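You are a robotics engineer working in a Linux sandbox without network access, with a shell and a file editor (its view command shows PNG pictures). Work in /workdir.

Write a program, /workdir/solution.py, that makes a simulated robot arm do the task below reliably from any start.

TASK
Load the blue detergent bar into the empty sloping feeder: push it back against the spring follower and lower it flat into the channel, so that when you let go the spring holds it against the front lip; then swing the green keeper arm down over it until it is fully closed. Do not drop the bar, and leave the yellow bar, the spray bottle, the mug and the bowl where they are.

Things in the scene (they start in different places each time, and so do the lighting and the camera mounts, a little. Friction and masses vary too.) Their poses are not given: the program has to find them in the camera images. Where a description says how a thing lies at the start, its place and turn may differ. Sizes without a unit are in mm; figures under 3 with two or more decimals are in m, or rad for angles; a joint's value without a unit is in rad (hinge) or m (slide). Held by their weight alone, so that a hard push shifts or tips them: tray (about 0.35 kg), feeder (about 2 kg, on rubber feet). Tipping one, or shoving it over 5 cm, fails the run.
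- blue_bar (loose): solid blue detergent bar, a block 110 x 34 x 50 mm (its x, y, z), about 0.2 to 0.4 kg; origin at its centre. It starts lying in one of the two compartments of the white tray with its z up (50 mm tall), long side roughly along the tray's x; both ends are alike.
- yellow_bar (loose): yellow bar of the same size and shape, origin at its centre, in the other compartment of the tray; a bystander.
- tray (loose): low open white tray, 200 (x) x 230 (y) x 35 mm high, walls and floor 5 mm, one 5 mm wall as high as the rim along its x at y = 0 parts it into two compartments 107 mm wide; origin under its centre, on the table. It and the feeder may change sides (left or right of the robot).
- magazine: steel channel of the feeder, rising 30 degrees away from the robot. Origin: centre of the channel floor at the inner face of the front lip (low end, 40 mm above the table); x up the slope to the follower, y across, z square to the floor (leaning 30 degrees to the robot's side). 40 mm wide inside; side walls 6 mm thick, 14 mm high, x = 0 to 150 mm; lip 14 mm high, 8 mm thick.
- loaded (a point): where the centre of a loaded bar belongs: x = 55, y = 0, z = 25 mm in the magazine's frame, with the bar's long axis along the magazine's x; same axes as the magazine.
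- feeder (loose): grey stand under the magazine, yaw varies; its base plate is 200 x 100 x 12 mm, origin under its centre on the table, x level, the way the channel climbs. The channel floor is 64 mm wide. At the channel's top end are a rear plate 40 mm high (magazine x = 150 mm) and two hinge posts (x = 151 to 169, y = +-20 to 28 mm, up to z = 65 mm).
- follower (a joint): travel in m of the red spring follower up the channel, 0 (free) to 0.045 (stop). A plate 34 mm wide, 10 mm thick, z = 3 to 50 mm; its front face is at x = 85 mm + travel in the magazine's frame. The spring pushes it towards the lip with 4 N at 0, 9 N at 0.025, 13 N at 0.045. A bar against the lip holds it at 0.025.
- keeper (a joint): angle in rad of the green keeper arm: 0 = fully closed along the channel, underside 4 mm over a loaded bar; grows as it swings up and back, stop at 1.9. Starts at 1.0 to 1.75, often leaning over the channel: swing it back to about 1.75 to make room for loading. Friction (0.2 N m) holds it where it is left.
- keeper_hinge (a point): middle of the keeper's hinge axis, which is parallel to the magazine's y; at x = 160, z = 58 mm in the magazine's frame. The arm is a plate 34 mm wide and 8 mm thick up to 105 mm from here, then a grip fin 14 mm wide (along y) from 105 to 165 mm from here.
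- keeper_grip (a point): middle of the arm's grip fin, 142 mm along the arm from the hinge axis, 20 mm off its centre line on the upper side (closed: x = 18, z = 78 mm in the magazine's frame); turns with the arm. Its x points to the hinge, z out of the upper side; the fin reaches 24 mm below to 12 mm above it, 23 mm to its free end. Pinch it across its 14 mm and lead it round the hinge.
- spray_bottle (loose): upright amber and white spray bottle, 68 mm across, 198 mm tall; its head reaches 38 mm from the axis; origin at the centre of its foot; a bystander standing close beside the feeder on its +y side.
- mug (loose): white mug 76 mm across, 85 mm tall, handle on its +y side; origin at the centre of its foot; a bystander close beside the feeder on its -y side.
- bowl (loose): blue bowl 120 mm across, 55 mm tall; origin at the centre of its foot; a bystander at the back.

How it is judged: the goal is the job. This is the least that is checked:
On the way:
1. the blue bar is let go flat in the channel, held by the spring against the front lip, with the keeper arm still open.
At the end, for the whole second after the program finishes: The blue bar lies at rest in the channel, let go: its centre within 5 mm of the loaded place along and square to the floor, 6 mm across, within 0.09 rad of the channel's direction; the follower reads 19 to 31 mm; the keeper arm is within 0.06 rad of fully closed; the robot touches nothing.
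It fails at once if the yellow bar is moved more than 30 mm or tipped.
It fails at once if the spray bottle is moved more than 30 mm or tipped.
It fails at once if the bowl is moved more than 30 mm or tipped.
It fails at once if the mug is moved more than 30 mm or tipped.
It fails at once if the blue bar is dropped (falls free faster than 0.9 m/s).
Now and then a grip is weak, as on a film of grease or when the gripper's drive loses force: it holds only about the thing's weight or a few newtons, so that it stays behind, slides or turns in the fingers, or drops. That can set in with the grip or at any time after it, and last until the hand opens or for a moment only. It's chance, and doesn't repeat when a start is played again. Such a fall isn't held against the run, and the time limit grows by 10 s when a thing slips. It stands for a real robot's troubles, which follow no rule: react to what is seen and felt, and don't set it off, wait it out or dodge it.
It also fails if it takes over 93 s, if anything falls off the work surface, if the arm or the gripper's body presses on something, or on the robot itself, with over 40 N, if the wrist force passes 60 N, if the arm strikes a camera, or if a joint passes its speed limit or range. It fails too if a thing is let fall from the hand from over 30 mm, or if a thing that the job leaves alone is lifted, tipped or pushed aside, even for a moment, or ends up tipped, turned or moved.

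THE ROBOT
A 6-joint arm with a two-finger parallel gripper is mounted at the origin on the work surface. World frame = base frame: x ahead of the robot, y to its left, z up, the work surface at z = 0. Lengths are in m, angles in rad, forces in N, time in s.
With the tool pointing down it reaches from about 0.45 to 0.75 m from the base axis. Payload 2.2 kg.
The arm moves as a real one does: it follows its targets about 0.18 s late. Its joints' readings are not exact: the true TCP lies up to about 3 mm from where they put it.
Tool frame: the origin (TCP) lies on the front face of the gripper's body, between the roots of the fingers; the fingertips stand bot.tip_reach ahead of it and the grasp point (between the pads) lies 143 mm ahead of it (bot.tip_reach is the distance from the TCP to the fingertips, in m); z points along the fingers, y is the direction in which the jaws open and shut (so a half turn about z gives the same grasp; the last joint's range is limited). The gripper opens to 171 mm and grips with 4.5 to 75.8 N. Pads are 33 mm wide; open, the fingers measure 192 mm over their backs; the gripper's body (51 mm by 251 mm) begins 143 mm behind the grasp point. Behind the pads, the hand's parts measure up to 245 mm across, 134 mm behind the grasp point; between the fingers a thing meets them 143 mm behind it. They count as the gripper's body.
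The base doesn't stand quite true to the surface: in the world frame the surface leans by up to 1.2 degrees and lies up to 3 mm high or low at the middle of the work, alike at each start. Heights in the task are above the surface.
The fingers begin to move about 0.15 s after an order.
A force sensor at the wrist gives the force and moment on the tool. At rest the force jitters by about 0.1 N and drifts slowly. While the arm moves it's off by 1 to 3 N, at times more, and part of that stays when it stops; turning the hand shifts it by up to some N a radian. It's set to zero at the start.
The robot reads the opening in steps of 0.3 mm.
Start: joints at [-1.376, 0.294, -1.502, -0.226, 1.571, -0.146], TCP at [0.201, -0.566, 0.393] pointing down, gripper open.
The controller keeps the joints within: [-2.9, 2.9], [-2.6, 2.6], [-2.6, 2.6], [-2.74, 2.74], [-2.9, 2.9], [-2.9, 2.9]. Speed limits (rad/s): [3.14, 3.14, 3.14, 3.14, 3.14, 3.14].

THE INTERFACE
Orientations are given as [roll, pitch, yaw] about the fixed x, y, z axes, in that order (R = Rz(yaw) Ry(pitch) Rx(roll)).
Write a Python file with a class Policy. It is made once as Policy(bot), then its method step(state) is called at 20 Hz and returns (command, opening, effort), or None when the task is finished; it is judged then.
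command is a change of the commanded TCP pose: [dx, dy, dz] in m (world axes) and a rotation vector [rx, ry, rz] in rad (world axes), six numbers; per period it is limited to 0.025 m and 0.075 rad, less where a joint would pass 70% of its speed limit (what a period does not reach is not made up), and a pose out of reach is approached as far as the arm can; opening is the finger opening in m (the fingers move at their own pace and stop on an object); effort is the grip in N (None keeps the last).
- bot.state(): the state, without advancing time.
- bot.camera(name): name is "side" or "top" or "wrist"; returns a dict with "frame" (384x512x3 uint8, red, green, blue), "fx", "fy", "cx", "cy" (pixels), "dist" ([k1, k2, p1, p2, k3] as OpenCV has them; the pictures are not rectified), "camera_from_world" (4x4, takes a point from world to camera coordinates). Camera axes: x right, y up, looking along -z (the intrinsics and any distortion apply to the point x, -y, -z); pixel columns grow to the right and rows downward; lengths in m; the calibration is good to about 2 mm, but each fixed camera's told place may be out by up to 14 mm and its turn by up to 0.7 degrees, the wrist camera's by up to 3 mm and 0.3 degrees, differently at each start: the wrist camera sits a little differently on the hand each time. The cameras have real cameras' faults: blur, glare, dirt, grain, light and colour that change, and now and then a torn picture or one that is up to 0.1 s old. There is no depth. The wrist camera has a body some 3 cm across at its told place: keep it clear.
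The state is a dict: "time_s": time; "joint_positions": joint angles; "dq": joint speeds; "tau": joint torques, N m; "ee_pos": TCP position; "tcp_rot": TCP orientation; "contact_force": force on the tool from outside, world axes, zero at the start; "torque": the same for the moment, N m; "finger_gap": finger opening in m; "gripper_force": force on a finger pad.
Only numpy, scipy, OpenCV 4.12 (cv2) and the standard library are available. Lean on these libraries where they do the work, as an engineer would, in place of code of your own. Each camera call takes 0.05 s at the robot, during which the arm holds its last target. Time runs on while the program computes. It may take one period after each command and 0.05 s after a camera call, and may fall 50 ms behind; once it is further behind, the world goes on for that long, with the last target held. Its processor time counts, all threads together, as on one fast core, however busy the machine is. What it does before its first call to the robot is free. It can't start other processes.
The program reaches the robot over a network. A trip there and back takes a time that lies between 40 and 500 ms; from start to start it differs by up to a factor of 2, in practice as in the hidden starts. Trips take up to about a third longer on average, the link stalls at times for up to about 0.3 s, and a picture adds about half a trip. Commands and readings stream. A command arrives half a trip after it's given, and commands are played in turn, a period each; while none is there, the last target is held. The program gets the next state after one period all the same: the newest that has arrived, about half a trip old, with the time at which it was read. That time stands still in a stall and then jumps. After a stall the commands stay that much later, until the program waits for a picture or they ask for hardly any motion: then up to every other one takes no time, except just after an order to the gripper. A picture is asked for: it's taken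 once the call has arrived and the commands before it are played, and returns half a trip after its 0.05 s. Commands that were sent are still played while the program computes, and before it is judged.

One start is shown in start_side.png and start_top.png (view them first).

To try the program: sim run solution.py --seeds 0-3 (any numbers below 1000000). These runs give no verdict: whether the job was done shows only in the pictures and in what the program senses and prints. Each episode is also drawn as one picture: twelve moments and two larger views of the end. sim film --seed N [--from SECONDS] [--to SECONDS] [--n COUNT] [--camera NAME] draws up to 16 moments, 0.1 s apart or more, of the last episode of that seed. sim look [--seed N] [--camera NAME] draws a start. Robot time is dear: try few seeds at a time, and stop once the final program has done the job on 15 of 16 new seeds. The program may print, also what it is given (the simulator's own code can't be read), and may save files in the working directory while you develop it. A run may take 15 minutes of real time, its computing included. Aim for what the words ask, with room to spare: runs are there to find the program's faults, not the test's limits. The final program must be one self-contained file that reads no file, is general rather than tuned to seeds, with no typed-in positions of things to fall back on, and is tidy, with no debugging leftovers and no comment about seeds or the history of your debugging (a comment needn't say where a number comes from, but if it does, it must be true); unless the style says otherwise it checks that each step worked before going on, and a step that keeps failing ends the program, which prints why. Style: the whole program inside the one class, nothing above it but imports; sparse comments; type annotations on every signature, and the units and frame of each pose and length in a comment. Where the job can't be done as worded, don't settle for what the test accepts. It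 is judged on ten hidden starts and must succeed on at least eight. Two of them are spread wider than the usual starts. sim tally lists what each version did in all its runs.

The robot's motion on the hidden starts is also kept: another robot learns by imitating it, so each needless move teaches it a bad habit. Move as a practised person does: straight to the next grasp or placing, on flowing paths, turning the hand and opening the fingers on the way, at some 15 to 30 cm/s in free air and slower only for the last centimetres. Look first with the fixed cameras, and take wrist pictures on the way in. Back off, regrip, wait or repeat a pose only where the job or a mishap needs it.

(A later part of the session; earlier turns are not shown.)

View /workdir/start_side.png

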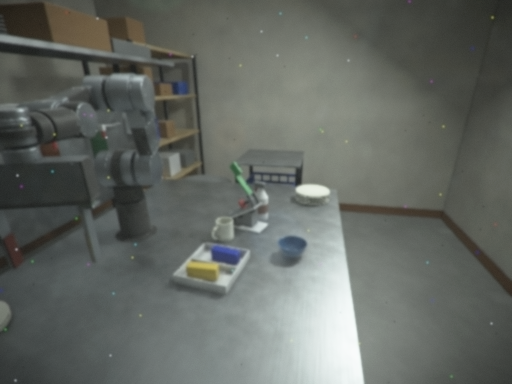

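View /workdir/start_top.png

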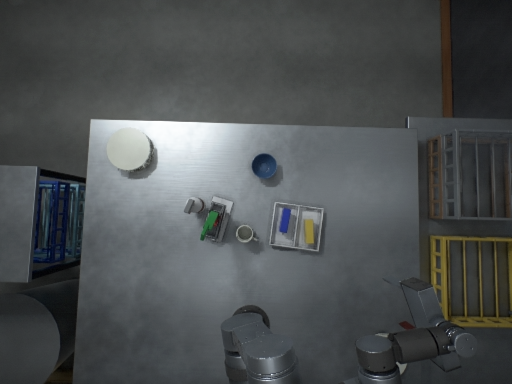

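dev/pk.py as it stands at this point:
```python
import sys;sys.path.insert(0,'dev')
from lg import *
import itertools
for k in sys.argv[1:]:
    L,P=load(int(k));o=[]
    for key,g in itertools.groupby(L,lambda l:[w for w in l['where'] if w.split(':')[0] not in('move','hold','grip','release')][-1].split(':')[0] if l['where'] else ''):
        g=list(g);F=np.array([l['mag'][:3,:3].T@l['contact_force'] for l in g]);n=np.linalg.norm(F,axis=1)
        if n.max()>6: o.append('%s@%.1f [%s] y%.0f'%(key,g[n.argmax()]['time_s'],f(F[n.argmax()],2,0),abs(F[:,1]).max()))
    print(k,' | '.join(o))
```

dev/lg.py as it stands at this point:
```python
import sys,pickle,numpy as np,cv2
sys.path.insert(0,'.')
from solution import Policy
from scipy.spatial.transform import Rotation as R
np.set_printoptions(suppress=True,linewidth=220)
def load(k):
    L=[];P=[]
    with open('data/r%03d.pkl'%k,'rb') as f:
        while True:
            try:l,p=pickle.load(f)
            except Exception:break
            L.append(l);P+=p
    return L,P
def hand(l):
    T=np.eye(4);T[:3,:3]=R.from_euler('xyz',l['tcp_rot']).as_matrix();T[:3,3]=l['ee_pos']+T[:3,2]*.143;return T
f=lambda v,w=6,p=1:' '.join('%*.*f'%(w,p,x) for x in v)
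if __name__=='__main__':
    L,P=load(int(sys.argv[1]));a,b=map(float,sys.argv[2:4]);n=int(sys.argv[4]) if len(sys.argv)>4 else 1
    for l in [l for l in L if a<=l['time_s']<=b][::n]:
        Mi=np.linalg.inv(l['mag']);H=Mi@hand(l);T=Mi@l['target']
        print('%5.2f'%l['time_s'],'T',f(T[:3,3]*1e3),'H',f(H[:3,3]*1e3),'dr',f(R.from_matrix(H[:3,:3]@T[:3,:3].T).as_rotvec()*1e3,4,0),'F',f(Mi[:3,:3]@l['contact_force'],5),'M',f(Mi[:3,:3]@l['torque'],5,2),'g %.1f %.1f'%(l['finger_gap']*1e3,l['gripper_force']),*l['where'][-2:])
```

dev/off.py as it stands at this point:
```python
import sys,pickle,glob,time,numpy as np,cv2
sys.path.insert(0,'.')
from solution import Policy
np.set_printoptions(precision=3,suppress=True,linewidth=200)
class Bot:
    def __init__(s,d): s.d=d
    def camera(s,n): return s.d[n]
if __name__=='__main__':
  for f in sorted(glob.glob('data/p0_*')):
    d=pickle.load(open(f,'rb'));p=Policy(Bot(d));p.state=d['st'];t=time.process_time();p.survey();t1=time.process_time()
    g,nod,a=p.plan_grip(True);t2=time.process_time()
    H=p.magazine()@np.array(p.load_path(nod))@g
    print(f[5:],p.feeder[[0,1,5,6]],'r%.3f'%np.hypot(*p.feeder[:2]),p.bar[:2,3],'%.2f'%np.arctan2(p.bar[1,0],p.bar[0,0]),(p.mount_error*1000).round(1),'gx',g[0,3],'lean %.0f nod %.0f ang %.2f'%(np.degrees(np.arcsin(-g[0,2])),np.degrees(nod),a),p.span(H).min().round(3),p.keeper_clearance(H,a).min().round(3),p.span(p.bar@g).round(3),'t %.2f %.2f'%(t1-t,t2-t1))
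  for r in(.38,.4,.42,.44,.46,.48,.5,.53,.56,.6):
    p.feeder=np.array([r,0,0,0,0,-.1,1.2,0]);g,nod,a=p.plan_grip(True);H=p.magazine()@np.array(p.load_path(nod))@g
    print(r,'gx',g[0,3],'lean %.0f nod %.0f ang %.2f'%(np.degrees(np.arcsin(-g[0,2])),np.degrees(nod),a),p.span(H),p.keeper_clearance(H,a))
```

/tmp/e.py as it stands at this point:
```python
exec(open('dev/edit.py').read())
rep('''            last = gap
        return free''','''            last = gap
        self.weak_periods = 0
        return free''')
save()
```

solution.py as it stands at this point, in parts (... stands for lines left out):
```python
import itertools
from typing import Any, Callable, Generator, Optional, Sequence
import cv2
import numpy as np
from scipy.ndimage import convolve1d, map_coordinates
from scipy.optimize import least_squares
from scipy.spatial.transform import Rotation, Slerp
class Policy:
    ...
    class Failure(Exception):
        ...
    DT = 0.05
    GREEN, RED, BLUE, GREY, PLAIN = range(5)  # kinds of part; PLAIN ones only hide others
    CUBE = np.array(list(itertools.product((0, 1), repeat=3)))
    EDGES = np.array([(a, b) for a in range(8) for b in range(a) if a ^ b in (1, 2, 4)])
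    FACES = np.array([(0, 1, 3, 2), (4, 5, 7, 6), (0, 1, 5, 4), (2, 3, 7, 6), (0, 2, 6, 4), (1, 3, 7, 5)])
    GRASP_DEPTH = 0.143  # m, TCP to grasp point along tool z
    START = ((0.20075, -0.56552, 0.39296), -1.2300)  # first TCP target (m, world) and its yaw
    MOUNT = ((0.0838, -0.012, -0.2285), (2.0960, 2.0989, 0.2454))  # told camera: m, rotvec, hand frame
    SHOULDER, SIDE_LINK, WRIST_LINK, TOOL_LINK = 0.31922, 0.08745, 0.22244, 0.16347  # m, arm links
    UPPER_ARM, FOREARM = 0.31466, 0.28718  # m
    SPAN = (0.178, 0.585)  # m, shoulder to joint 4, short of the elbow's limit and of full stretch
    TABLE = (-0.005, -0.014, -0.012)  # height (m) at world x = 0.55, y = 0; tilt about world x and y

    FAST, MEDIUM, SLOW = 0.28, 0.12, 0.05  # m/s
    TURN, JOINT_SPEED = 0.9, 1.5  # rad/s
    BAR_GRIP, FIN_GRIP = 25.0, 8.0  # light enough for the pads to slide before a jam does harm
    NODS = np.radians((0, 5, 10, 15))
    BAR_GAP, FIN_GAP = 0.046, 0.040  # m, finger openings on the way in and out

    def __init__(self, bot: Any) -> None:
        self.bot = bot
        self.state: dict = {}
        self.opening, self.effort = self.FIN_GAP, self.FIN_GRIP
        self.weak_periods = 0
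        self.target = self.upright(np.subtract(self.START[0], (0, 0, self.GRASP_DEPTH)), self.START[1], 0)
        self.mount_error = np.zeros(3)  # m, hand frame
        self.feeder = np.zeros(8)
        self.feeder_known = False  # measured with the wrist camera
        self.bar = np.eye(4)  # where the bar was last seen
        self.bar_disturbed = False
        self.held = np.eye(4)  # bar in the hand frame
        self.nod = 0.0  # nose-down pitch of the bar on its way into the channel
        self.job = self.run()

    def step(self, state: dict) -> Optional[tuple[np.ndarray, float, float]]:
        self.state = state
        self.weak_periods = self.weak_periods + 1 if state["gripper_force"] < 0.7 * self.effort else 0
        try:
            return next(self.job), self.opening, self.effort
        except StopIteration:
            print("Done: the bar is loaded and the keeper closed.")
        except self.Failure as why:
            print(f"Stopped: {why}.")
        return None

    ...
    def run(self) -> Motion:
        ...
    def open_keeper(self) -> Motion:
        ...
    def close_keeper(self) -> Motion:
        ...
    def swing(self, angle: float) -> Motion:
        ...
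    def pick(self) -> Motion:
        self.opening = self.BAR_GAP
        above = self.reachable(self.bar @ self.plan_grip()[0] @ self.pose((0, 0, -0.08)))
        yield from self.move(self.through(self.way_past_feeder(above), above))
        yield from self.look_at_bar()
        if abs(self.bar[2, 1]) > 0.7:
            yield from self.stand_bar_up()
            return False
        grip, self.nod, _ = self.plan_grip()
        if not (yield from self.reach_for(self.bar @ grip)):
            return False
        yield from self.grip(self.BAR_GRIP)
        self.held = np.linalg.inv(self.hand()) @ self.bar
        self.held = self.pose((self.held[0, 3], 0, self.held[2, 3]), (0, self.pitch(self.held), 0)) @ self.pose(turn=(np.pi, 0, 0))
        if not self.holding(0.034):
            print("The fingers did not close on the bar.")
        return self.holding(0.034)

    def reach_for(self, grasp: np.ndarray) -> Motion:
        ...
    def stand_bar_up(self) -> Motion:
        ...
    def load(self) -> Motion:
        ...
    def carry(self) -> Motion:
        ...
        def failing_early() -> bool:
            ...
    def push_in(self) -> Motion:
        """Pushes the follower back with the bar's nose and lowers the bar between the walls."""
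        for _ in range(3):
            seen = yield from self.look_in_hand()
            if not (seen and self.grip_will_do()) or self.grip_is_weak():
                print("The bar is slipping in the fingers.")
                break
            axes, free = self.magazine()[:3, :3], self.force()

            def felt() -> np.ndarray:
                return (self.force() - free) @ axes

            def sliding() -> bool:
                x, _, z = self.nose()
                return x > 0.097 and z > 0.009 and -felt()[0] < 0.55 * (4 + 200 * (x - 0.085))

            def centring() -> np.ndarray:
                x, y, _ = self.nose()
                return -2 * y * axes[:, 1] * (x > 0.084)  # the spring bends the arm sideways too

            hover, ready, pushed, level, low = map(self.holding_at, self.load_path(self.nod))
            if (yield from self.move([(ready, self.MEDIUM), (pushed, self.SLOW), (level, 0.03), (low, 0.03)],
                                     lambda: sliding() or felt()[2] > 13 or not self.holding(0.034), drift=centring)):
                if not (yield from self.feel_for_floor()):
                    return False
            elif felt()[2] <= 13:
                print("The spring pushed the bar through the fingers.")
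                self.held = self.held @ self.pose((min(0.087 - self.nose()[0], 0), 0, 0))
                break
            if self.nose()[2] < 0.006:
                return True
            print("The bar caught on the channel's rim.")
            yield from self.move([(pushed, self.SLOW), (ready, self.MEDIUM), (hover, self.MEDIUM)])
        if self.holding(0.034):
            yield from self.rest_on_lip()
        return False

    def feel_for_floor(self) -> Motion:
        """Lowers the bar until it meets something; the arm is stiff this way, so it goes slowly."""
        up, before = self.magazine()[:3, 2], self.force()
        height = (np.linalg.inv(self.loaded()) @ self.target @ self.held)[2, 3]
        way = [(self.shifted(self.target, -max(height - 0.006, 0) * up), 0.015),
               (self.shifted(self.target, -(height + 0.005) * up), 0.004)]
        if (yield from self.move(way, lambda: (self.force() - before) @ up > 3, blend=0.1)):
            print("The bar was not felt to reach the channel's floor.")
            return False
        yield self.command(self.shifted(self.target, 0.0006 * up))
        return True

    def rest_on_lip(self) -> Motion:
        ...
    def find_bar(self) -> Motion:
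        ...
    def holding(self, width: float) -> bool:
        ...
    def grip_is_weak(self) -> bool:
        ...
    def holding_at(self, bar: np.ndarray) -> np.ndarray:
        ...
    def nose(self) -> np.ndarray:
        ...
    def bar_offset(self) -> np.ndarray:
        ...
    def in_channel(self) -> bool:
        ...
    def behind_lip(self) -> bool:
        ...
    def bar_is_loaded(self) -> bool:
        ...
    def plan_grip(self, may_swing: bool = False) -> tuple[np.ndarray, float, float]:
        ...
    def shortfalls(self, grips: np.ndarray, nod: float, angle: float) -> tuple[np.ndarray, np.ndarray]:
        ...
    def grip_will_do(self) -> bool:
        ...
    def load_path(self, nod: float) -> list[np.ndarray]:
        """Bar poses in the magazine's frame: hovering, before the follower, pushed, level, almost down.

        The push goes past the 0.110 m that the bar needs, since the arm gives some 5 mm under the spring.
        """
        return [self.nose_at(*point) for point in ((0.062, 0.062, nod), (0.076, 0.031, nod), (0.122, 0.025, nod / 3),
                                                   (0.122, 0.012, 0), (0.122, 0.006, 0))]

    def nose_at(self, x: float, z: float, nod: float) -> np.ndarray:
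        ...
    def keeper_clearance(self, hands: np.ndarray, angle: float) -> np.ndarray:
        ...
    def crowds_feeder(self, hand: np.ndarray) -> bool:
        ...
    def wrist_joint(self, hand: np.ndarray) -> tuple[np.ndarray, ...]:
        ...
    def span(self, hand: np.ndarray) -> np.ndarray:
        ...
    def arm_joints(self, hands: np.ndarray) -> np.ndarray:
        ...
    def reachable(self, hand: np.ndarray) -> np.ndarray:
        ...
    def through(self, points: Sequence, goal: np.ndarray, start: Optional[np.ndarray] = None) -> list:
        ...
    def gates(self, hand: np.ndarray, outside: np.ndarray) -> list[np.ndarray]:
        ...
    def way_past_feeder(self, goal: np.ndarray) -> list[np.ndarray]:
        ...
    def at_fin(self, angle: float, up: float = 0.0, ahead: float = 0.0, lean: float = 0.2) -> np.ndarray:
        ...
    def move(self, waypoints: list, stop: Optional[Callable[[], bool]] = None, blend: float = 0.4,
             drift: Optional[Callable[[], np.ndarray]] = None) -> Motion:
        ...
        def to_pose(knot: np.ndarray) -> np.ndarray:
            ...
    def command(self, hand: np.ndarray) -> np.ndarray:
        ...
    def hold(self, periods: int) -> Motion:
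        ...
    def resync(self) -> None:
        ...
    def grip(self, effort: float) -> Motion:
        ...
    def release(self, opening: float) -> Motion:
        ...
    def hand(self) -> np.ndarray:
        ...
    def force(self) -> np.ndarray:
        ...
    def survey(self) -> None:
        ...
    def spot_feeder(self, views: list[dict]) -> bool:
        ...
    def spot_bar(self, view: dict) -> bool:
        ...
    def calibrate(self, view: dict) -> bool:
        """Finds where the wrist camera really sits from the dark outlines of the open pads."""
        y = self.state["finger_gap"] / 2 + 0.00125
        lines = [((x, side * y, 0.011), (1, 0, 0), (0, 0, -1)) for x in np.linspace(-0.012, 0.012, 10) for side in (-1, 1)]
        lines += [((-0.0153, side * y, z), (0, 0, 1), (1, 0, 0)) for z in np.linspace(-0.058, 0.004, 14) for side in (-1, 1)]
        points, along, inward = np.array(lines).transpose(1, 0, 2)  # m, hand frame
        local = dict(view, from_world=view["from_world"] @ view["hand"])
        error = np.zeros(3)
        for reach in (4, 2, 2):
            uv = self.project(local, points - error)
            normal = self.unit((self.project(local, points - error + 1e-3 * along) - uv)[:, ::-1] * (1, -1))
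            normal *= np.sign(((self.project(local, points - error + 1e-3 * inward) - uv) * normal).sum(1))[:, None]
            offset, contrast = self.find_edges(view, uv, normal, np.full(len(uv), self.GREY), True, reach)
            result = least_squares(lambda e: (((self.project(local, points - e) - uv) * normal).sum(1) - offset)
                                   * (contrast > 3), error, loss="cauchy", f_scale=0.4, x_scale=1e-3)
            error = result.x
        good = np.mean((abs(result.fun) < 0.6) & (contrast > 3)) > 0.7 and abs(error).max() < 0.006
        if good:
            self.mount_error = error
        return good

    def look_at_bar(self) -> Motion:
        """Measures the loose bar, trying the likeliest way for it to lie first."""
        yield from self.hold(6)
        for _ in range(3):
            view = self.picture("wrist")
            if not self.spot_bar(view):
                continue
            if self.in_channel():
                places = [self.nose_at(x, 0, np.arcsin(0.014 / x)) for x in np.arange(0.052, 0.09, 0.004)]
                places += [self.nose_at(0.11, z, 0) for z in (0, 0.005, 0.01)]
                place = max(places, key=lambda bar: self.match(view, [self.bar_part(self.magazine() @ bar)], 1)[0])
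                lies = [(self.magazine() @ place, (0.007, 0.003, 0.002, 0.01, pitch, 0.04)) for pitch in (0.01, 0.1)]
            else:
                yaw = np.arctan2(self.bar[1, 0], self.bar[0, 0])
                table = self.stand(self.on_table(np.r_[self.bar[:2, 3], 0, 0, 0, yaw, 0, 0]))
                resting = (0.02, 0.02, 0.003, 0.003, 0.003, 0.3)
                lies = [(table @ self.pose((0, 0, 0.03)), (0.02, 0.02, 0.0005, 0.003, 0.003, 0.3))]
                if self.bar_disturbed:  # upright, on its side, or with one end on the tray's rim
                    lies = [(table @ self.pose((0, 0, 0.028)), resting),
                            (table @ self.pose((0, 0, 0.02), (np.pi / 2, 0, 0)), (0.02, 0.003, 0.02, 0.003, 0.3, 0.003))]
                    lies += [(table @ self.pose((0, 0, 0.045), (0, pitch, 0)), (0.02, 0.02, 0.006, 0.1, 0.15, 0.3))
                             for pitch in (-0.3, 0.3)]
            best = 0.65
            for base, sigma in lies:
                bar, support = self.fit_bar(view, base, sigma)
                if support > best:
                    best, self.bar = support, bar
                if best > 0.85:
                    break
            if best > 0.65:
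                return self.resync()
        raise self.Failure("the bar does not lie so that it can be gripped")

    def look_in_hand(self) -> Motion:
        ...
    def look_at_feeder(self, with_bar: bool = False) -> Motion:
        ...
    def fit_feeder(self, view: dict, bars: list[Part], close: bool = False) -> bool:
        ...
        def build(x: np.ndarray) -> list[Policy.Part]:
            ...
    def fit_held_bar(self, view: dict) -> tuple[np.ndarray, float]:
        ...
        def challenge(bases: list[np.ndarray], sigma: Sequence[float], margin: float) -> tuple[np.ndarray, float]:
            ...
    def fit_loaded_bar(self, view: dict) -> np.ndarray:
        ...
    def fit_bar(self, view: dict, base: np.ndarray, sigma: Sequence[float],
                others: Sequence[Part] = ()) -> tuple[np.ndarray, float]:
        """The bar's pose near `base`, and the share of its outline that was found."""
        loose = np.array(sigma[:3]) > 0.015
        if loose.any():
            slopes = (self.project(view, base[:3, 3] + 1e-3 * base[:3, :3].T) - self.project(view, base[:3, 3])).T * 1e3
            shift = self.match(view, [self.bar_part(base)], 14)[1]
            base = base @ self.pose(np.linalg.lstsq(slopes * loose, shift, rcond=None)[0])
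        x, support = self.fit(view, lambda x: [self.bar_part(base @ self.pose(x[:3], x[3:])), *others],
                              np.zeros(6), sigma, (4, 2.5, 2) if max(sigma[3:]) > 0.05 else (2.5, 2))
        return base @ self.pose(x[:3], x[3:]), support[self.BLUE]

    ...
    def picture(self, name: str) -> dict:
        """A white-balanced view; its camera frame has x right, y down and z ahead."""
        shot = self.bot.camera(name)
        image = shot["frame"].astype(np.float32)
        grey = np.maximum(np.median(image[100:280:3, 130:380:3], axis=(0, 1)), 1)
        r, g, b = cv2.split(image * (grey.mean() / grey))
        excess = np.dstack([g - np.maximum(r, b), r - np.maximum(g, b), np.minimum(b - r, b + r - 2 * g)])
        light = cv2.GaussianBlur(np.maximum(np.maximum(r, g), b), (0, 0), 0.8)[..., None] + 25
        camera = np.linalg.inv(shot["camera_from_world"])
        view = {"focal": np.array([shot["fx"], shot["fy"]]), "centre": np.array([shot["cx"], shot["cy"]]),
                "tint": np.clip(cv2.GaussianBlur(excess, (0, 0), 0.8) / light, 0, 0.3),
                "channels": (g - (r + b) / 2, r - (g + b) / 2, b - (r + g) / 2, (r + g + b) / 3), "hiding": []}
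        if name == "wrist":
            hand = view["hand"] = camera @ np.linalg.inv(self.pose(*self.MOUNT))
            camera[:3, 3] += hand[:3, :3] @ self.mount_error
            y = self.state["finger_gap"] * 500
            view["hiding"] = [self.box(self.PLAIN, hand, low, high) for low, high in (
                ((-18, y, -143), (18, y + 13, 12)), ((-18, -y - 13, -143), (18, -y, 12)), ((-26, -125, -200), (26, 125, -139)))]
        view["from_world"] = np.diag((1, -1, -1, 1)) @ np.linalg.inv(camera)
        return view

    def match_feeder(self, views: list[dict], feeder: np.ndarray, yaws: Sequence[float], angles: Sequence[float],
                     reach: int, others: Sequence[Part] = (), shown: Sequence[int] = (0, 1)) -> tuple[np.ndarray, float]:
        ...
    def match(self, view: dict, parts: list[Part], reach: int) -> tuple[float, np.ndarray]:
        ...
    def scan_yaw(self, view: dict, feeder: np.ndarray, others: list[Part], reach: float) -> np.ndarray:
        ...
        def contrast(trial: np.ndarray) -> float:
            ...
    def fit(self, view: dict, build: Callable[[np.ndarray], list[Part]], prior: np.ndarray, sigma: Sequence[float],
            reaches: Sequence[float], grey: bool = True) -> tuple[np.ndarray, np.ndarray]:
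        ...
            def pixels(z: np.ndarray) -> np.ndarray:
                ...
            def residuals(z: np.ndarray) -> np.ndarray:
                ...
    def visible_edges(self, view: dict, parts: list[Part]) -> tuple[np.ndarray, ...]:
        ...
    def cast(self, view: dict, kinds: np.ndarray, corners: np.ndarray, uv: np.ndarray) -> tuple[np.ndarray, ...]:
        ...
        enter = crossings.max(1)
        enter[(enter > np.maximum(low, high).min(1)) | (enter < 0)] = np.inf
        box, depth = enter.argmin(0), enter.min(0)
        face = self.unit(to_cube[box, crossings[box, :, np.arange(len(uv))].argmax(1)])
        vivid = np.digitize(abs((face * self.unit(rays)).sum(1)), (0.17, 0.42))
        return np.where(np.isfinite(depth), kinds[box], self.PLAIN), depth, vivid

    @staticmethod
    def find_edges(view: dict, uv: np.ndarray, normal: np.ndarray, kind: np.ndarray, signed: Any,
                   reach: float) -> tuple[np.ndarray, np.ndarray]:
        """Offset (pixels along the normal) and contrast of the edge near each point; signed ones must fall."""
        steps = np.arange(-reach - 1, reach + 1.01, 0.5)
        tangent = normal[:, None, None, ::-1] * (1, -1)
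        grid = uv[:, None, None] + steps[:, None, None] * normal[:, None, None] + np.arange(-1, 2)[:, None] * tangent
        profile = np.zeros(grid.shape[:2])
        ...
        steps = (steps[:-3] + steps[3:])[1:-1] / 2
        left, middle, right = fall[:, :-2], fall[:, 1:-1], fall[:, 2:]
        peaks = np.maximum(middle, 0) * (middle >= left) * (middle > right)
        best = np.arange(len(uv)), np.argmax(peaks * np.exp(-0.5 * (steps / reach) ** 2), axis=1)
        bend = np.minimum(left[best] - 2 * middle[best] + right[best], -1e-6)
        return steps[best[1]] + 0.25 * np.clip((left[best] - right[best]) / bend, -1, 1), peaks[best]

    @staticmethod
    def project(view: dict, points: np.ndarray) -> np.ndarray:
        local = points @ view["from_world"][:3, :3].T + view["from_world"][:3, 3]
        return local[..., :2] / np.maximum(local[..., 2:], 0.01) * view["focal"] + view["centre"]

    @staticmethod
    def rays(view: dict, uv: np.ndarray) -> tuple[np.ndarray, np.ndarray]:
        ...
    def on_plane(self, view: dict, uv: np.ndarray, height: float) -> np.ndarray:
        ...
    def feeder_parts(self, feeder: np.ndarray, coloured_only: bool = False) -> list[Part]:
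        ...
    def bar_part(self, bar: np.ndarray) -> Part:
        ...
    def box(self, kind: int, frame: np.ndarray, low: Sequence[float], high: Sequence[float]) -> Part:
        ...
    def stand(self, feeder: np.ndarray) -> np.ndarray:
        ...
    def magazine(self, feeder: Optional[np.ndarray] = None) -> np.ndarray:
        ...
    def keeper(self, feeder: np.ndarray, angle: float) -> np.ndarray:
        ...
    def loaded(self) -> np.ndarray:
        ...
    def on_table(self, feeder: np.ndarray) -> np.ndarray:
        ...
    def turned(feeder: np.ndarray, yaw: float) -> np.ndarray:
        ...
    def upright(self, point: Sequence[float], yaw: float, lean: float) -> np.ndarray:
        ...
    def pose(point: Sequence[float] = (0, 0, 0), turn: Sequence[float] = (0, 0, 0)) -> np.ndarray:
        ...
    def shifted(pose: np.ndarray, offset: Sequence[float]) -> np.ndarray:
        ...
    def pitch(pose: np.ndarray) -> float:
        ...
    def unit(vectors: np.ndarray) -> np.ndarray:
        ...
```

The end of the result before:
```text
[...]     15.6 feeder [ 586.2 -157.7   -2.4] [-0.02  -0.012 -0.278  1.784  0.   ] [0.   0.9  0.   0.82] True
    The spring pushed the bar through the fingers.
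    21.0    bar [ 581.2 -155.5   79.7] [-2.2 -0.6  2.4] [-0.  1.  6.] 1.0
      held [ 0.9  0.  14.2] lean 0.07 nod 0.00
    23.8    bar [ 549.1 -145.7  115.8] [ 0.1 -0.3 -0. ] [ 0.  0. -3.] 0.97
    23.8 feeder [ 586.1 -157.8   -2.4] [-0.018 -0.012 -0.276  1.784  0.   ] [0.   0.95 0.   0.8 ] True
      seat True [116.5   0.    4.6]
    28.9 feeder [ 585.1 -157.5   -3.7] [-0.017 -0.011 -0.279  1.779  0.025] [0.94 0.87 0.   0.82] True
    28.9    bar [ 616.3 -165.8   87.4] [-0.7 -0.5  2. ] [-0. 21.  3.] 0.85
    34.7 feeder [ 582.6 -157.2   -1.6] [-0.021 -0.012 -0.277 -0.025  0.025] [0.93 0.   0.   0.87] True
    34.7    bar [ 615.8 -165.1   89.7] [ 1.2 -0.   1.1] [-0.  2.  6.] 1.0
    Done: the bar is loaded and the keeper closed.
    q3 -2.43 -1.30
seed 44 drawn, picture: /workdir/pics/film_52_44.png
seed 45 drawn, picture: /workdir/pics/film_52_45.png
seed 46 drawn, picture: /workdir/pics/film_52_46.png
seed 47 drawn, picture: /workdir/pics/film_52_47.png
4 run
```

```bash
cd /workdir && python3 dev/pk.py 27 28 29 30; python3 dev/lg.py 27 23.6 25.2 1 | cut -c1-200; python3 dev/lg.py 29 26.2 28.2 2 | cut -c1-200
```

View /workdir/pics/film_52_44.png

```text
27 swing@5.1 [-2  4  7] y4 | carry@13.0 [-4  0 -5] y3 | carry@18.5 [ 1  2  7] y2 | push_in@24.3 [-13 -0  3] y1 | feel_for_floor@24.6 [-13  2  6] y2 | push_in@24.8 [-13  5 11] y5 | push_in@28.6 [-13 -1  3] y1 | feel_for_floor@28.9 [-13  2  7] y2 | push_in@29.0 [-14  5 13] y5 | push_in@32.9 [-13 -0  3] y1 | feel_for_floor@33.2 [-13  1  7] y1 | push_in@33.3 [-14  5 13] y5 | find_bar@36.9 [-1 13 21] y13 | push_in@44.2 [-13 -1  3] y2 | feel_for_floor@45.3 [-13  2  5] y2 | load@45.4 [-14  4 10] y4 | swing@52.3 [ 3  7 12] y7
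28 swing@5.1 [-7  3  7] y4 | carry@13.0 [ 0  1  7] y2 | carry@18.4 [ 0  1  7] y2 | push_in@24.1 [-12  0  4] y2 | feel_for_floor@24.7 [-13  3  9] y3 | load@25.0 [-14  6 15] y6 | swing@31.7 [ 3  6 14] y6
29 swing@4.8 [-6  2  6] y4 | carry@13.0 [-4 -0 -5] y3 | push_in@17.7 [-7  1 -1] y2 | rest_on_lip@18.4 [-7  0 -0] y1 | push_in@26.5 [-13 -1  5] y1 | feel_for_floor@27.1 [-14  1  7] y1 | load@27.4 [-15  3 12] y6 | swing@33.9 [ 4  3 12] y3
30 swing@5.7 [-1  4  7] y4 | carry@12.6 [-4  0 -5] y4 | push_in@17.3 [-11 -0  3] y1 | rest_on_lip@17.4 [-6  1 -0] y1 | push_in@26.0 [-13  1  3] y1 | feel_for_floor@26.3 [-16  0 11] y0 | load@26.3 [-15  0 10] y2 | swing@33.2 [ 4  2 11] y2
23.62 T   67.1    0.4   57.5 H   49.5   -1.5   66.5 dr   -3   10   -2 F -10.6   0.5   2.4 M  0.32  3.43  0.01 g 33.8 25.0 push_in:247 move:493
23.67 T   67.1    0.6   56.0 H   51.7   -1.6   66.2 dr   -4   10   -2 F -10.5   0.1   2.2 M  0.32  3.55 -0.01 g 33.8 25.0 push_in:247 move:493
23.71 T   67.1    0.8   54.5 H   53.5   -1.7   65.9 dr   -4   11   -2 F -10.9   0.4   2.3 M  0.31  3.63  0.00 g 33.8 25.0 push_in:247 move:493
23.77 T   67.1    0.9   53.0 H   55.8   -1.7   65.5 dr   -4   11   -2 F -11.6   0.7   2.1 M  0.28  3.73 -0.00 g 33.8 25.0 push_in:247 move:493
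23.81 T   67.1    1.1   51.5 H   57.2   -1.8   65.0 dr   -4   12   -2 F -11.8  -0.1   3.1 M  0.17  3.77 -0.00 g 33.8 25.0 push_in:247 move:493
23.86 T   67.1    1.3   50.1 H   58.5   -1.8   64.3 dr   -4   12   -3 F -11.9  -0.5   2.9 M  0.03  3.85 -0.00 g 33.8 25.0 push_in:247 move:493
23.92 T   67.1    1.4   48.7 H   59.6   -1.7   63.1 dr   -4   13   -3 F -12.1  -0.3   3.2 M  0.03  3.90 -0.00 g 33.8 25.0 push_in:247 move:493
23.97 T   67.1    1.6   47.5 H   60.3   -1.6   62.0 dr   -4   13   -3 F -12.0  -0.6   3.0 M  0.01  3.91 -0.02 g 33.8 25.0 push_in:247 move:493
24.00 T   67.1    1.7   46.5 H   60.6   -1.6   61.2 dr   -4   13   -3 F -12.0  -0.5   3.3 M -0.00  3.91 -0.01 g 33.8 25.0 push_in:247 move:493
24.03 T   67.1    1.9   45.9 H   60.7   -1.5   60.3 dr   -4   13   -3 F -12.3  -0.8   3.0 M -0.03  3.93 -0.02 g 33.8 25.0 push_in:247 move:493
24.03 T   67.1    2.0   45.5 H   60.7   -1.5   60.3 dr   -4   13   -3 F -12.3  -0.8   3.0 M -0.03  3.93 -0.02 g 33.8 25.0 push_in:247 move:493
24.17 T   67.1    2.1   45.3 H   61.0   -1.0   56.3 dr   -4   13   -4 F -12.3  -0.3   3.0 M -0.03  3.90 -0.00 g 33.8 25.0 push_in:247 move:493
24.22 T   67.1    2.2   45.3 H   61.0   -0.8   54.7 dr   -4   13   -4 F -12.2  -0.3   2.8 M -0.02  3.90  0.01 g 33.8 25.0 push_in:247 move:493
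24.27 T   67.1    2.3   45.3 H   61.0   -0.6   53.2 dr   -4   13   -4 F -12.6  -0.1   2.6 M -0.03  3.89 -0.00 g 33.8 25.0 push_in:247 move:493
24.32 T   67.1    2.3   45.2 H   61.0   -0.5   51.8 dr   -4   13   -4 F -12.1  -0.1   2.3 M -0.04  3.87  0.00 g 33.8 25.0 feel_for_floor:269 move:493
24.37 T   67.1    2.3   45.1 H   61.0   -0.3   50.3 dr   -3   13   -4 F -12.6  -0.4   2.7 M -0.02  3.87  0.01 g 33.8 25.0 feel_for_floor:269 move:493
24.41 T   67.1    2.3   44.9 H   61.0   -0.1   49.2 dr   -3   13   -4 F -12.3  -0.3   2.6 M -0.03  3.84  0.00 g 33.8 25.0 feel_for_floor:269 move:493
24.47 T   67.1    2.3   44.7 H   61.0    0.1   47.9 dr   -3   13   -4 F -12.4  -0.5   2.4 M -0.03  3.84  0.01 g 33.8 25.0 feel_for_floor:269 move:493
24.51 T   67.1    2.3   44.5 H   61.0    0.2   47.2 dr   -3   13   -4 F -12.6  -0.4   2.2 M -0.01  3.84  0.01 g 33.8 25.0 feel_for_floor:269 move:493
24.56 T   67.1    2.3   45.1 H   61.1    0.1   46.8 dr   -4   13   -3 F -13.2   2.0   6.4 M  0.77  4.10  0.07 g 33.8 25.0 feel_for_floor:1041 feel_for_floor:272
24.61 T   67.1    2.3   45.1 H   61.1    0.0   46.6 dr   -4   13   -3 F -13.5   4.1   9.5 M  1.39  4.33  0.06 g 33.8 25.0 push_in:258 move:493
24.67 T   67.1    2.2   45.3 H   61.3    0.0   46.5 dr   -5   13   -3 F -13.0   3.3   7.7 M  1.13  4.17  0.03 g 33.8 25.0 push_in:258 move:493
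24.72 T   67.1    2.2   45.9 H   61.6    0.0   46.3 dr   -5   12   -3 F -12.1   2.0   6.2 M  0.72  4.03 -0.03 g 33.8 25.0 push_in:258 move:493
24.76 T   67.1    2.0   46.9 H   61.6   -0.0   46.3 dr   -5   12   -2 F -12.9   3.4   8.9 M  1.23  4.18 -0.01 g 33.8 25.0 push_in:258 move:493
24.80 T   67.1    1.8   48.3 H   61.6   -0.1   46.2 dr   -5   12   -2 F -13.2   5.0  11.5 M  1.73  4.30 -0.02 g 33.8 25.0 push_in:258 move:493
24.87 T   67.1    1.6   50.3 H   61.7   -0.1   46.1 dr   -5   12   -2 F -12.9   4.4  10.4 M  1.50  4.13 -0.02 g 33.8 25.0 push_in:258 move:493
24.92 T   67.1    1.2   52.5 H   61.9   -0.1   46.1 dr   -5   12   -2 F -11.9   2.8   8.4 M  1.03  3.96 -0.04 g 33.8 25.0 push_in:258 move:493
24.96 T   67.1    0.9   55.0 H   61.8   -0.1   46.1 dr   -5   12   -2 F -11.8   2.9   8.4 M  1.05  3.97 -0.05 g 33.8 25.0 push_in:258 move:493
25.01 T   66.9    0.6   57.4 H   61.8   -0.1   46.1 dr   -5   12   -3 F -11.6   2.4   7.7 M  0.90  3.89 -0.04 g 33.8 25.0 push_in:258 move:493
25.06 T   66.1    0.3   59.6 H   61.9   -0.0   46.2 dr   -5   12   -3 F -10.6  -1.3   2.0 M -0.27  3.67 -0.05 g 33.8 25.0 push_in:258 move:493
25.11 T   64.6    0.0   61.7 H   61.7    0.3   46.4 dr   -4   13   -4 F -10.1  -4.4  -4.2 M -1.17  3.54 -0.06 g 33.8 25.0 push_in:258 move:493
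25.16 T   61.9   -0.1   63.4 H   60.8    0.9   46.8 dr   -2   14   -5 F -12.0  -3.5  -6.4 M -0.97  3.89 -0.05 g 33.8 25.0 push_in:258 move:493
26.21 T   69.0    2.3   59.6 H   61.8   -1.2   67.2 dr   -6   45   -2 F -12.1   0.3   5.0 M  0.38  4.00 -0.01 g 33.8 25.0 push_in:247 move:493
26.32 T   68.6    2.8   56.6 H   64.5   -1.4   64.9 dr   -8   42   -1 F -11.8  -0.3   4.1 M  0.03  3.88 -0.02 g 33.8 25.0 push_in:247 move:493
26.42 T   68.2    3.2   53.7 H   64.9   -1.1   62.2 dr   -8   41   -1 F -11.7  -0.9   4.4 M -0.08  3.90 -0.04 g 33.8 25.0 push_in:247 move:493
26.51 T   67.9    3.5   50.7 H   64.5   -0.7   59.3 dr   -8   38   -2 F -12.5  -0.8   3.7 M -0.09  3.96 -0.02 g 33.8 25.0 push_in:247 move:493
26.62 T   67.8    3.7   48.0 H   64.0   -0.0   55.6 dr   -7   29   -2 F -12.7  -0.6   3.1 M -0.01  3.96  0.01 g 33.8 25.0 push_in:247 move:493
26.72 T   67.8    3.8   46.2 H   63.4    0.4   52.7 dr   -7   22   -2 F -12.5  -0.6   2.8 M  0.03  4.06  0.04 g 33.8 25.0 push_in:247 move:493
26.82 T   67.8    3.9   45.4 H   63.0    0.7   49.7 dr   -6   17   -2 F -12.9  -0.2   2.4 M  0.03  4.00  0.04 g 33.8 25.0 push_in:247 move:493
26.92 T   67.8    3.8   45.3 H   62.7    0.9   47.3 dr   -6   14   -2 F -12.0  -0.3   2.7 M -0.02  3.95  0.07 g 33.8 25.0 push_in:247 move:493
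27.02 T   67.8    3.8   45.1 H   62.1    1.2   45.6 dr   -6   14   -3 F -12.0  -0.6   2.3 M -0.11  3.95  0.06 g 33.8 25.0 feel_for_floor:269 move:493
27.12 T   67.8    3.8   45.5 H   62.1    1.1   45.0 dr   -6   14   -2 F -13.7   1.3   7.5 M  0.52  4.52  0.09 g 33.8 25.0 feel_for_floor:1041 feel_for_floor:272
27.22 T   67.0    3.8   45.5 H   62.1    1.1   44.9 dr   -7   13   -2 F -14.8   2.5  11.2 M  0.94  4.93  0.07 g 33.8 25.0 load:194 move:493
27.32 T   63.8    3.8   45.5 H   62.1    1.0   44.9 dr   -7   13   -2 F -15.1   2.9  12.0 M  1.06  5.01  0.06 g 33.8 25.0 load:194 move:493
27.42 T   60.0    3.8   45.5 H   62.1    1.0   44.9 dr   -7   13   -2 F -15.1   3.0  10.9 M  1.07  5.04  0.05 g 33.8 25.0 load:194 move:493
27.52 T   58.0    3.8   45.5 H   62.0    1.1   45.0 dr   -6   11   -2 F  -9.4  -1.3  -1.4 M -0.27  3.47  0.00 g 33.8 25.0 load:194 move:493
27.62 T   57.8    3.8   45.5 H   59.7    1.1   45.0 dr   -6    9   -1 F  -8.5  -2.4  -3.4 M -0.58  3.09  0.00 g 33.8 25.0 load:194 move:493
27.72 T   57.8    3.8   45.5 H   57.0    1.1   45.0 dr   -6    9   -2 F  -8.1  -2.4  -2.9 M -0.61  3.01 -0.00 g 33.8 25.0 load:195 hold:504
27.76 T   57.8    3.8   45.5 H   56.2    1.1   45.0 dr   -6    9   -2 F  -7.7  -2.7  -3.2 M -0.63  2.96 -0.01 g 33.8 25.0 load:196 release:539
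27.92 T   57.8    3.8   45.5 H   56.0    1.3   45.2 dr   -5    6   -0 F  -6.4  -5.3  -7.1 M -1.41  2.62  0.13 g 33.8 25.0 load:196 release:539
28.01 T   57.8    3.8   45.5 H   56.0    1.5   45.4 dr   -5    6   -0 F  -6.6  -5.6  -6.2 M -1.50  2.66  0.14 g 33.8 24.9 load:196 release:539
28.12 T   57.8    3.8   45.7 H   62.1    3.6   46.3 dr   -0  -11    3 F   2.8   0.9   1.0 M  0.18  0.46 -0.03 g 40.7 0.0 load:197 move:493
```

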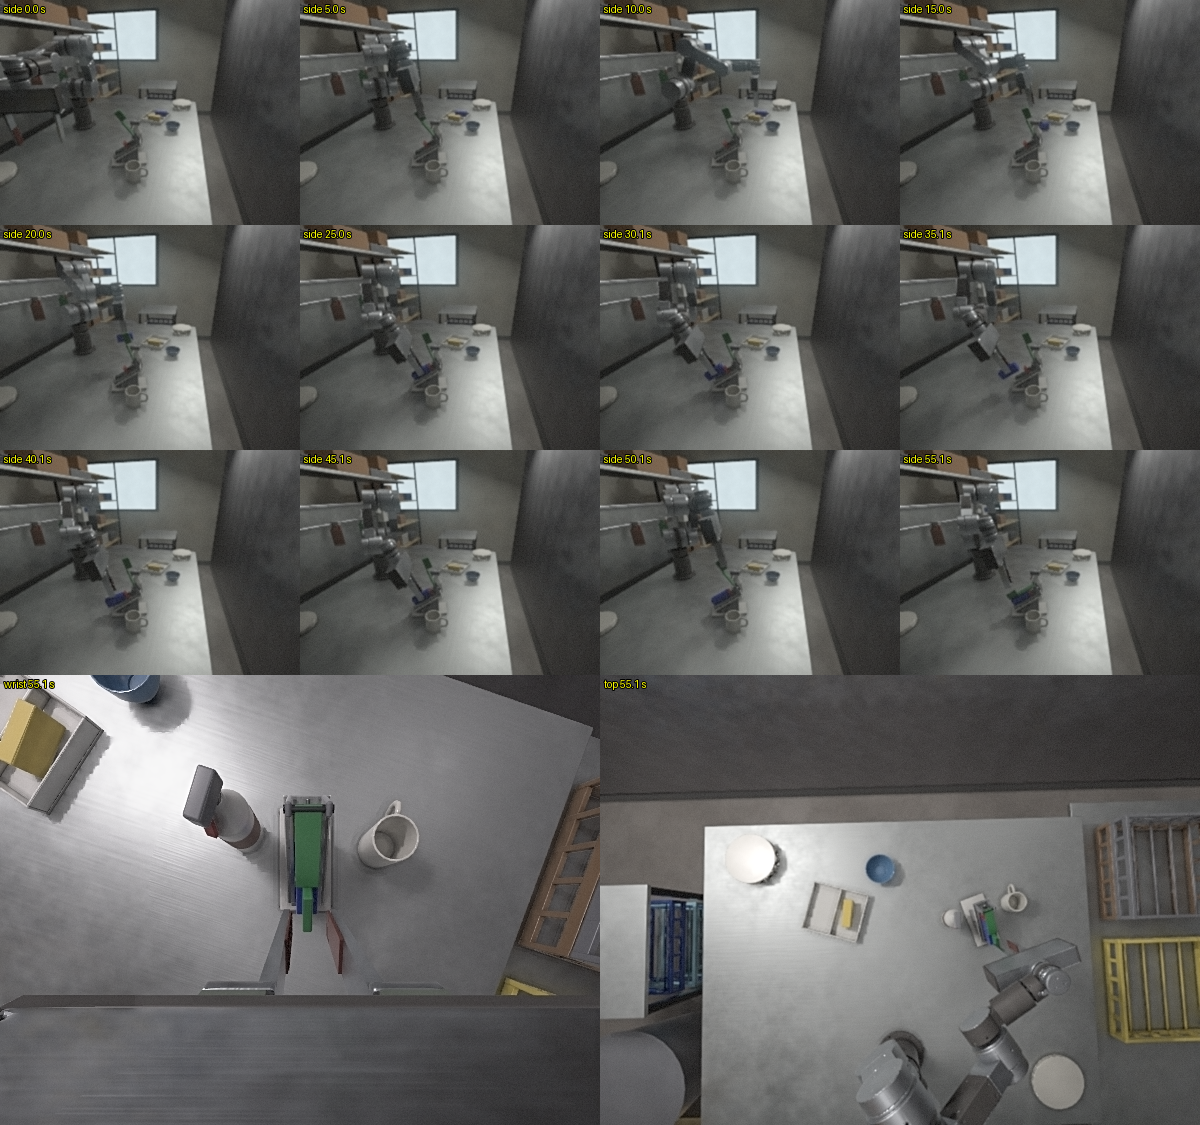

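```bash
cd /workdir && cat > /tmp/e.py <<'E'
exec(open('dev/edit.py').read())
rep('''            if self.nose()[2] < 0.006:
''','''            if self.nose()[2] < 0.01:  # the rim would stop it at 0.014 m
''')
rep('(0.122, 0.012, 0), (0.122, 0.006, 0))]','(0.122, 0.012, 0), (0.122, 0.007, 0))]')
rep('-max(height - 0.006, 0) * up','-max(height - 0.007, 0) * up')
rep('''            print("Done: the bar is loaded and the keeper closed.")
''','''            print(f"Done: the bar is seen {1000 * np.linalg.norm(self.bar_offset()[:3, 3]):.1f} mm from its place"
                  f" and the keeper at {self.feeder[6]:.2f} rad.")
''')
rep('''        self.held = np.linalg.inv(self.hand()) @ self.bar
        self.held = self.pose((self.held[0, 3], 0, self.held[2, 3]), (0, self.pitch(self.held), 0)) @ self.pose(turn=(np.pi, 0, 0))
''','''        seen = np.linalg.inv(self.hand()) @ self.bar  # the closing pads centre it and square it up
        self.held = self.pose(seen[:3, 3] * (1, 0, 1), (0, self.pitch(seen), 0)) @ self.pose(turn=(np.pi, 0, 0))
''')
save()
E
python3 /tmp/e.py; awk 'length>120{print FILENAME":"NR": "length": "$0}' solution.py; python3 -m pyflakes solution.py 2>&1 | head; python3 - <<'E'
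import ast,re
s=open('/workdir/solution.py').read();t=ast.parse(s)
for n in ast.walk(t):
    if isinstance(n,ast.FunctionDef):
        if n.returns is None or any(a.annotation is None and a.arg!='self' for a in n.args.args): print('unannotated',n.name)
        if len(re.findall(r'\b'+n.name+r'\b',s))<2: print('unused',n.name)
for c in set(re.findall(r'\b[A-Z_]{3,}\b',s)):
    if len(re.findall(r'\b'+c+r'\b',s))<2: print('once',c)
E
```

```text
solution.py:297: 124:             yield from self.move([(self.reachable(self.shifted(self.target, (0, 0, 0.38 - self.target[2, 3]))), self.FAST)])
solution.py:391: 125:         outline = [(x, y, -0.134, 1) for x in (-0.026, 0.026) for y in np.linspace(-0.125, 0.125, 6)] + [(*self.MOUNT[0], 1)]
solution.py:608: 123:         lines = [((x, side * y, 0.011), (1, 0, 0), (0, 0, -1)) for x in np.linspace(-0.012, 0.012, 10) for side in (-1, 1)]
solution.py:609: 125:         lines += [((-0.0153, side * y, z), (0, 0, 1), (1, 0, 0)) for z in np.linspace(-0.058, 0.004, 14) for side in (-1, 1)]
solution.py:645: 121:                             (table @ self.pose((0, 0, 0.02), (np.pi / 2, 0, 0)), (0.02, 0.003, 0.02, 0.003, 0.3, 0.003))]
solution.py:743: 122:         scores = [self.match(view, [self.bar_part(bar @ self.pose((-x, 0, 0))), *keeper], 1)[0] for x in (0, 0.025, 0.05)]
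solution.py:777: 128:                 ((-18, y, -143), (18, y + 13, 12)), ((-18, -y - 13, -143), (18, -y, 12)), ((-26, -125, -200), (26, 125, -139)))]
solution.py:782: 121:                      reach: int, others: Sequence[Part] = (), shown: Sequence[int] = (0, 1)) -> tuple[np.ndarray, float]:
solution.py:793: 125:         slopes = [(self.project(view, middle + 1e-3 * np.eye(3)[:2]) - self.project(view, middle)).T * 1e3 for view in views]
solution.py:972: 123:         return np.r_[feeder[:2], height + about_x * feeder[1] - about_y * (feeder[0] - 0.55), about_x, about_y, feeder[5:]]
unused __init__
once TM_CCORR
```

```bash
cd /workdir && cat > /tmp/e.py <<'E'
exec(open('dev/edit.py').read())
rep('''            yield from self.move([(self.reachable(self.shifted(self.target, (0, 0, 0.38 - self.target[2, 3]))), self.FAST)])
''','''            high = self.shifted(self.target, (0, 0, 0.38 - self.target[2, 3]))
            yield from self.move([(self.reachable(high), self.FAST)])
''')
rep('''        outline = [(x, y, -0.134, 1) for x in (-0.026, 0.026) for y in np.linspace(-0.125, 0.125, 6)] + [(*self.MOUNT[0], 1)]
        x, y, z, _ = np.linalg.inv(self.stand(self.feeder)) @ hand @ np.transpose(outline)
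''','''        body = [(x, y, -0.134, 1) for x in (-0.026, 0.026) for y in np.linspace(-0.125, 0.125, 6)]  # m, hand frame
        x, y, z, _ = np.linalg.inv(self.stand(self.feeder)) @ hand @ np.transpose(body + [(*self.MOUNT[0], 1)])
''')
between('''        y = self.state["finger_gap"] / 2 + 0.00125''','''        points, along, inward =''','''        sides = np.array([-1, 1]) * (self.state["finger_gap"] / 2 + 0.00125)
        lines = [((x, y, 0.011), (1, 0, 0), (0, 0, -1)) for x in np.linspace(-0.012, 0.012, 10) for y in sides]
        lines += [((-0.0153, y, z), (0, 0, 1), (1, 0, 0)) for z in np.linspace(-0.058, 0.004, 14) for y in sides]
''')
rep('''                    lies = [(table @ self.pose((0, 0, 0.028)), resting),
                            (table @ self.pose((0, 0, 0.02), (np.pi / 2, 0, 0)), (0.02, 0.003, 0.02, 0.003, 0.3, 0.003))]
''','''                    fallen = table @ self.pose((0, 0, 0.02), (np.pi / 2, 0, 0))
                    lies = [(table @ self.pose((0, 0, 0.028)), (0.02, 0.02, 0.003, 0.003, 0.003, 0.3)),
                            (fallen, (0.02, 0.003, 0.02, 0.003, 0.3, 0.003))]
''')
rep('''                resting = (0.02, 0.02, 0.003, 0.003, 0.003, 0.3)
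''','')
rep('''        scores = [self.match(view, [self.bar_part(bar @ self.pose((-x, 0, 0))), *keeper], 1)[0] for x in (0, 0.025, 0.05)]
''','''        scores = [self.match(view, [self.bar_part(bar @ self.pose((x, 0, 0))), *keeper], 1)[0]
                  for x in (0, -0.025, -0.05)]
''')
between('''            y = self.state["finger_gap"] * 500''','''        view["from_world"] = np.diag''','''            y = self.state["finger_gap"] * 500  # mm, hand frame
            view["hiding"] = [self.box(self.PLAIN, hand, (-18, y, -143), (18, y + 13, 12)),
                              self.box(self.PLAIN, hand, (-18, -y - 13, -143), (18, -y, 12)),
                              self.box(self.PLAIN, hand, (-26, -125, -200), (26, 125, -139))]
''')
rep('''                     reach: int, others: Sequence[Part] = (), shown: Sequence[int] = (0, 1)) -> tuple[np.ndarray, float]:''','''                     reach: int, others: Sequence[Part] = (),
                     shown: Sequence[int] = (GREEN, RED)) -> tuple[np.ndarray, float]:''')
rep('''        slopes = [(self.project(view, middle + 1e-3 * np.eye(3)[:2]) - self.project(view, middle)).T * 1e3 for view in views]
''','''        slopes = [self.pixel_rates(view, middle, np.eye(3)[:2]) for view in views]
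''')
rep('''            slopes = (self.project(view, base[:3, 3] + 1e-3 * base[:3, :3].T) - self.project(view, base[:3, 3])).T * 1e3
''','''            slopes = self.pixel_rates(view, base[:3, 3], base[:3, :3].T)
''')
rep('''    @staticmethod
    def rays(''','''    def pixel_rates(self, view: dict, point: np.ndarray, directions: np.ndarray) -> np.ndarray:
        """Pixels per m by which a point's image moves, one column for each world direction."""
        return (self.project(view, point + 1e-3 * directions) - self.project(view, point)).T * 1e3

    @staticmethod
    def rays(''')
rep('''        return np.r_[feeder[:2], height + about_x * feeder[1] - about_y * (feeder[0] - 0.55), about_x, about_y, feeder[5:]]
''','''        height += about_x * feeder[1] - about_y * (feeder[0] - 0.55)
        return np.r_[feeder[:2], height, about_x, about_y, feeder[5:]]
''')
rep('''        self.target = self.upright(np.subtract(self.START[0], (0, 0, self.GRASP_DEPTH)), self.START[1], 0)
''','''        start = np.subtract(self.START[0], (0, 0, self.GRASP_DEPTH))
        self.target = self.upright(start, self.START[1], 0)  # commanded hand pose (m, world)
''')
rep("np.eye(4)  # where the bar was last seen","np.eye(4)  # where the bar was last seen (m, world)")
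rep("np.eye(4)  # bar in the hand frame","np.eye(4)  # the gripped bar (m, hand frame)")
rep("self.nod = 0.0  # nose-down pitch","self.nod = 0.0  # rad, nose-down pitch")
rep("25.0, 8.0  # light enough","25.0, 8.0  # N, light enough")
rep("NODS = np.radians((0, 5, 10, 15))","NODS = np.radians((0, 5, 10, 15))  # nose-down pitches the bar may be brought in with")
save()
E
python3 /tmp/e.py; awk 'length>120{print FILENAME":"NR": "length": "$0}' solution.py; OMP_NUM_THREADS=1 python3 dev/rp.py 23 26 29 | cut -c1-150;  OMP_NUM_THREADS=1 python3 dev/off.py | head -5
```

```text
-- 23
 2.8 feeder 411.8 -256.0  0.140  1.077    0 | 0.91 0.00 0.82 n2 None 0.08
 7.5 feeder 413.9 -255.4  0.136  1.773    0 | 0.92 0.62 0.95 n1 None 0.08
10.8 at_bar           || -5.4  -0.8   0.0    1 1.00 None 0.02
16.4 n_hand 412.1 -255.9  0.141  1.773    0 | 0.00 0.70 0.86 n1 HELD -1.1  -0.5  -0.0    0 0.87 || -1.1  -0.5  -0.0    0 0.87 True 0.03
22.6 feeder 411.8 -256.1  0.139  1.783   26 | 0.76 0.87 0.93 n1 LOADED True || -0.0   1.0   1.5   18 0.85 None 0.09
28.3 feeder 410.0 -256.5  0.139 -0.016   25 | 0.93 0.00 0.85 n1 LOADED True ||  1.1   1.3   1.3    4 1.00 None 0.12
-- 26
 3.0 feeder 399.7 -323.0  0.232  1.094    0 | 0.97 0.00 0.85 n2 None 0.07
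 7.7 feeder 401.7 -322.2  0.230  1.759    0 | 1.00 0.85 0.97 n1 None 0.07
10.6 at_bar           || -1.1   0.5   0.2    0 1.00 None 0.02
16.0 n_hand 402.3 -322.8  0.233  1.759    0 | 0.00 1.00 0.92 n1 HELD  0.0  -0.7   0.0   -0 0.95 ||  0.0  -0.7   0.0   -0 0.95 True 0.03
21.9 feeder 402.4 -323.6  0.238  1.765   26 | 1.00 1.00 0.87 n1 LOADED True ||  0.3   0.8   1.5   15 0.85 None 0.09
27.8 feeder 400.6 -323.4  0.235 -0.025   25 | 0.94 0.00 0.73 n1 LOADED True ||  1.6   0.9   1.4    3 1.00 None 0.11
-- 29
 2.8 feeder 431.6 -259.5  0.087  1.023    0 | 0.96 0.00 0.95 n2 None 0.06
 7.4 feeder 432.0 -258.6  0.082  1.762    0 | 0.96 0.77 0.90 n1 None 0.07
10.9 at_bar           || -2.9  -0.5   0.2    1 1.00 None 0.02
16.7 n_hand 432.8 -259.8  0.083  1.762    0 | 0.00 0.87 0.73 n1 HELD  0.1  -0.5  -0.0   -0 0.95 ||  0.1  -0.5  -0.0   -0 0.95 True 0.03
20.8 n_hand 431.6 -261.2  0.100  1.762    0 | 0.00 0.76 0.73 n3 HELD  0.5  -1.8  -0.0   -0 0.45 HELD  0.5  -1.8  -0.0   -0 0.45 HELD  False 0.62
21.8 at_bar           ||  0.2   1.5   2.3    4 1.00 None 0.03
24.5 n_hand 433.2 -260.2  0.091  1.762    0 | 0.00 0.88 0.83 n1 HELD -0.6  -0.5   0.0    0 0.94 || -0.6  -0.5   0.0    0 0.94 True 0.03
29.8 feeder 432.7 -259.3  0.086  1.758   25 | 0.97 0.92 0.88 n1 LOADED True || -0.5   1.2   1.4   12 0.85 None 0.09
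35.4 feeder 430.8 -260.2  0.090 -0.017   25 | 0.94 0.00 0.89 n1 LOADED True ||  1.2   1.6   0.8    4 1.00 None 0.11
p0_0.pkl [ 0.489 -0.129 -0.344  1.54 ] r0.505 [0.63  0.213] -0.10 [ 1.1 -1.3  0.4] gx 0.0 lean 4 nod 15 ang 1.77 0.19 0.036 0.459 t 0.27 0.01
p0_1.pkl [0.474 0.263 0.086 1.   ] r0.542 [ 0.528 -0.216] -0.19 [-0.5 -0.4  1.1] gx 0.0 lean 6 nod 0 ang 1.77 0.178 0.031 0.378 t 0.22 0.01
p0_10.pkl [0.424 0.225 0.199 1.7  ] r0.479 [ 0.528 -0.066] -0.25 [-0.6 -2.   0.3] gx 0.01 lean 4 nod 15 ang 1.70 0.182 0.032 0.338 t 0.24 0.01
p0_11.pkl [ 0.366 -0.238 -0.373  1.68 ] r0.437 [0.379 0.407] 0.17 [ 1.6 -1.5  0.2] gx 0.035 lean 14 nod 10 ang 1.86 0.189 0.027 0.43 t 0.25 0.01
p0_2.pkl [ 0.447 -0.219 -0.301  1.07 ] r0.498 [0.594 0.397] 0.11 [ 1.8 -1.1 -0.8] gx 0.0 lean 4 nod 15 ang 1.77 0.182 0.036 0.508 t 0.27 0.01
```

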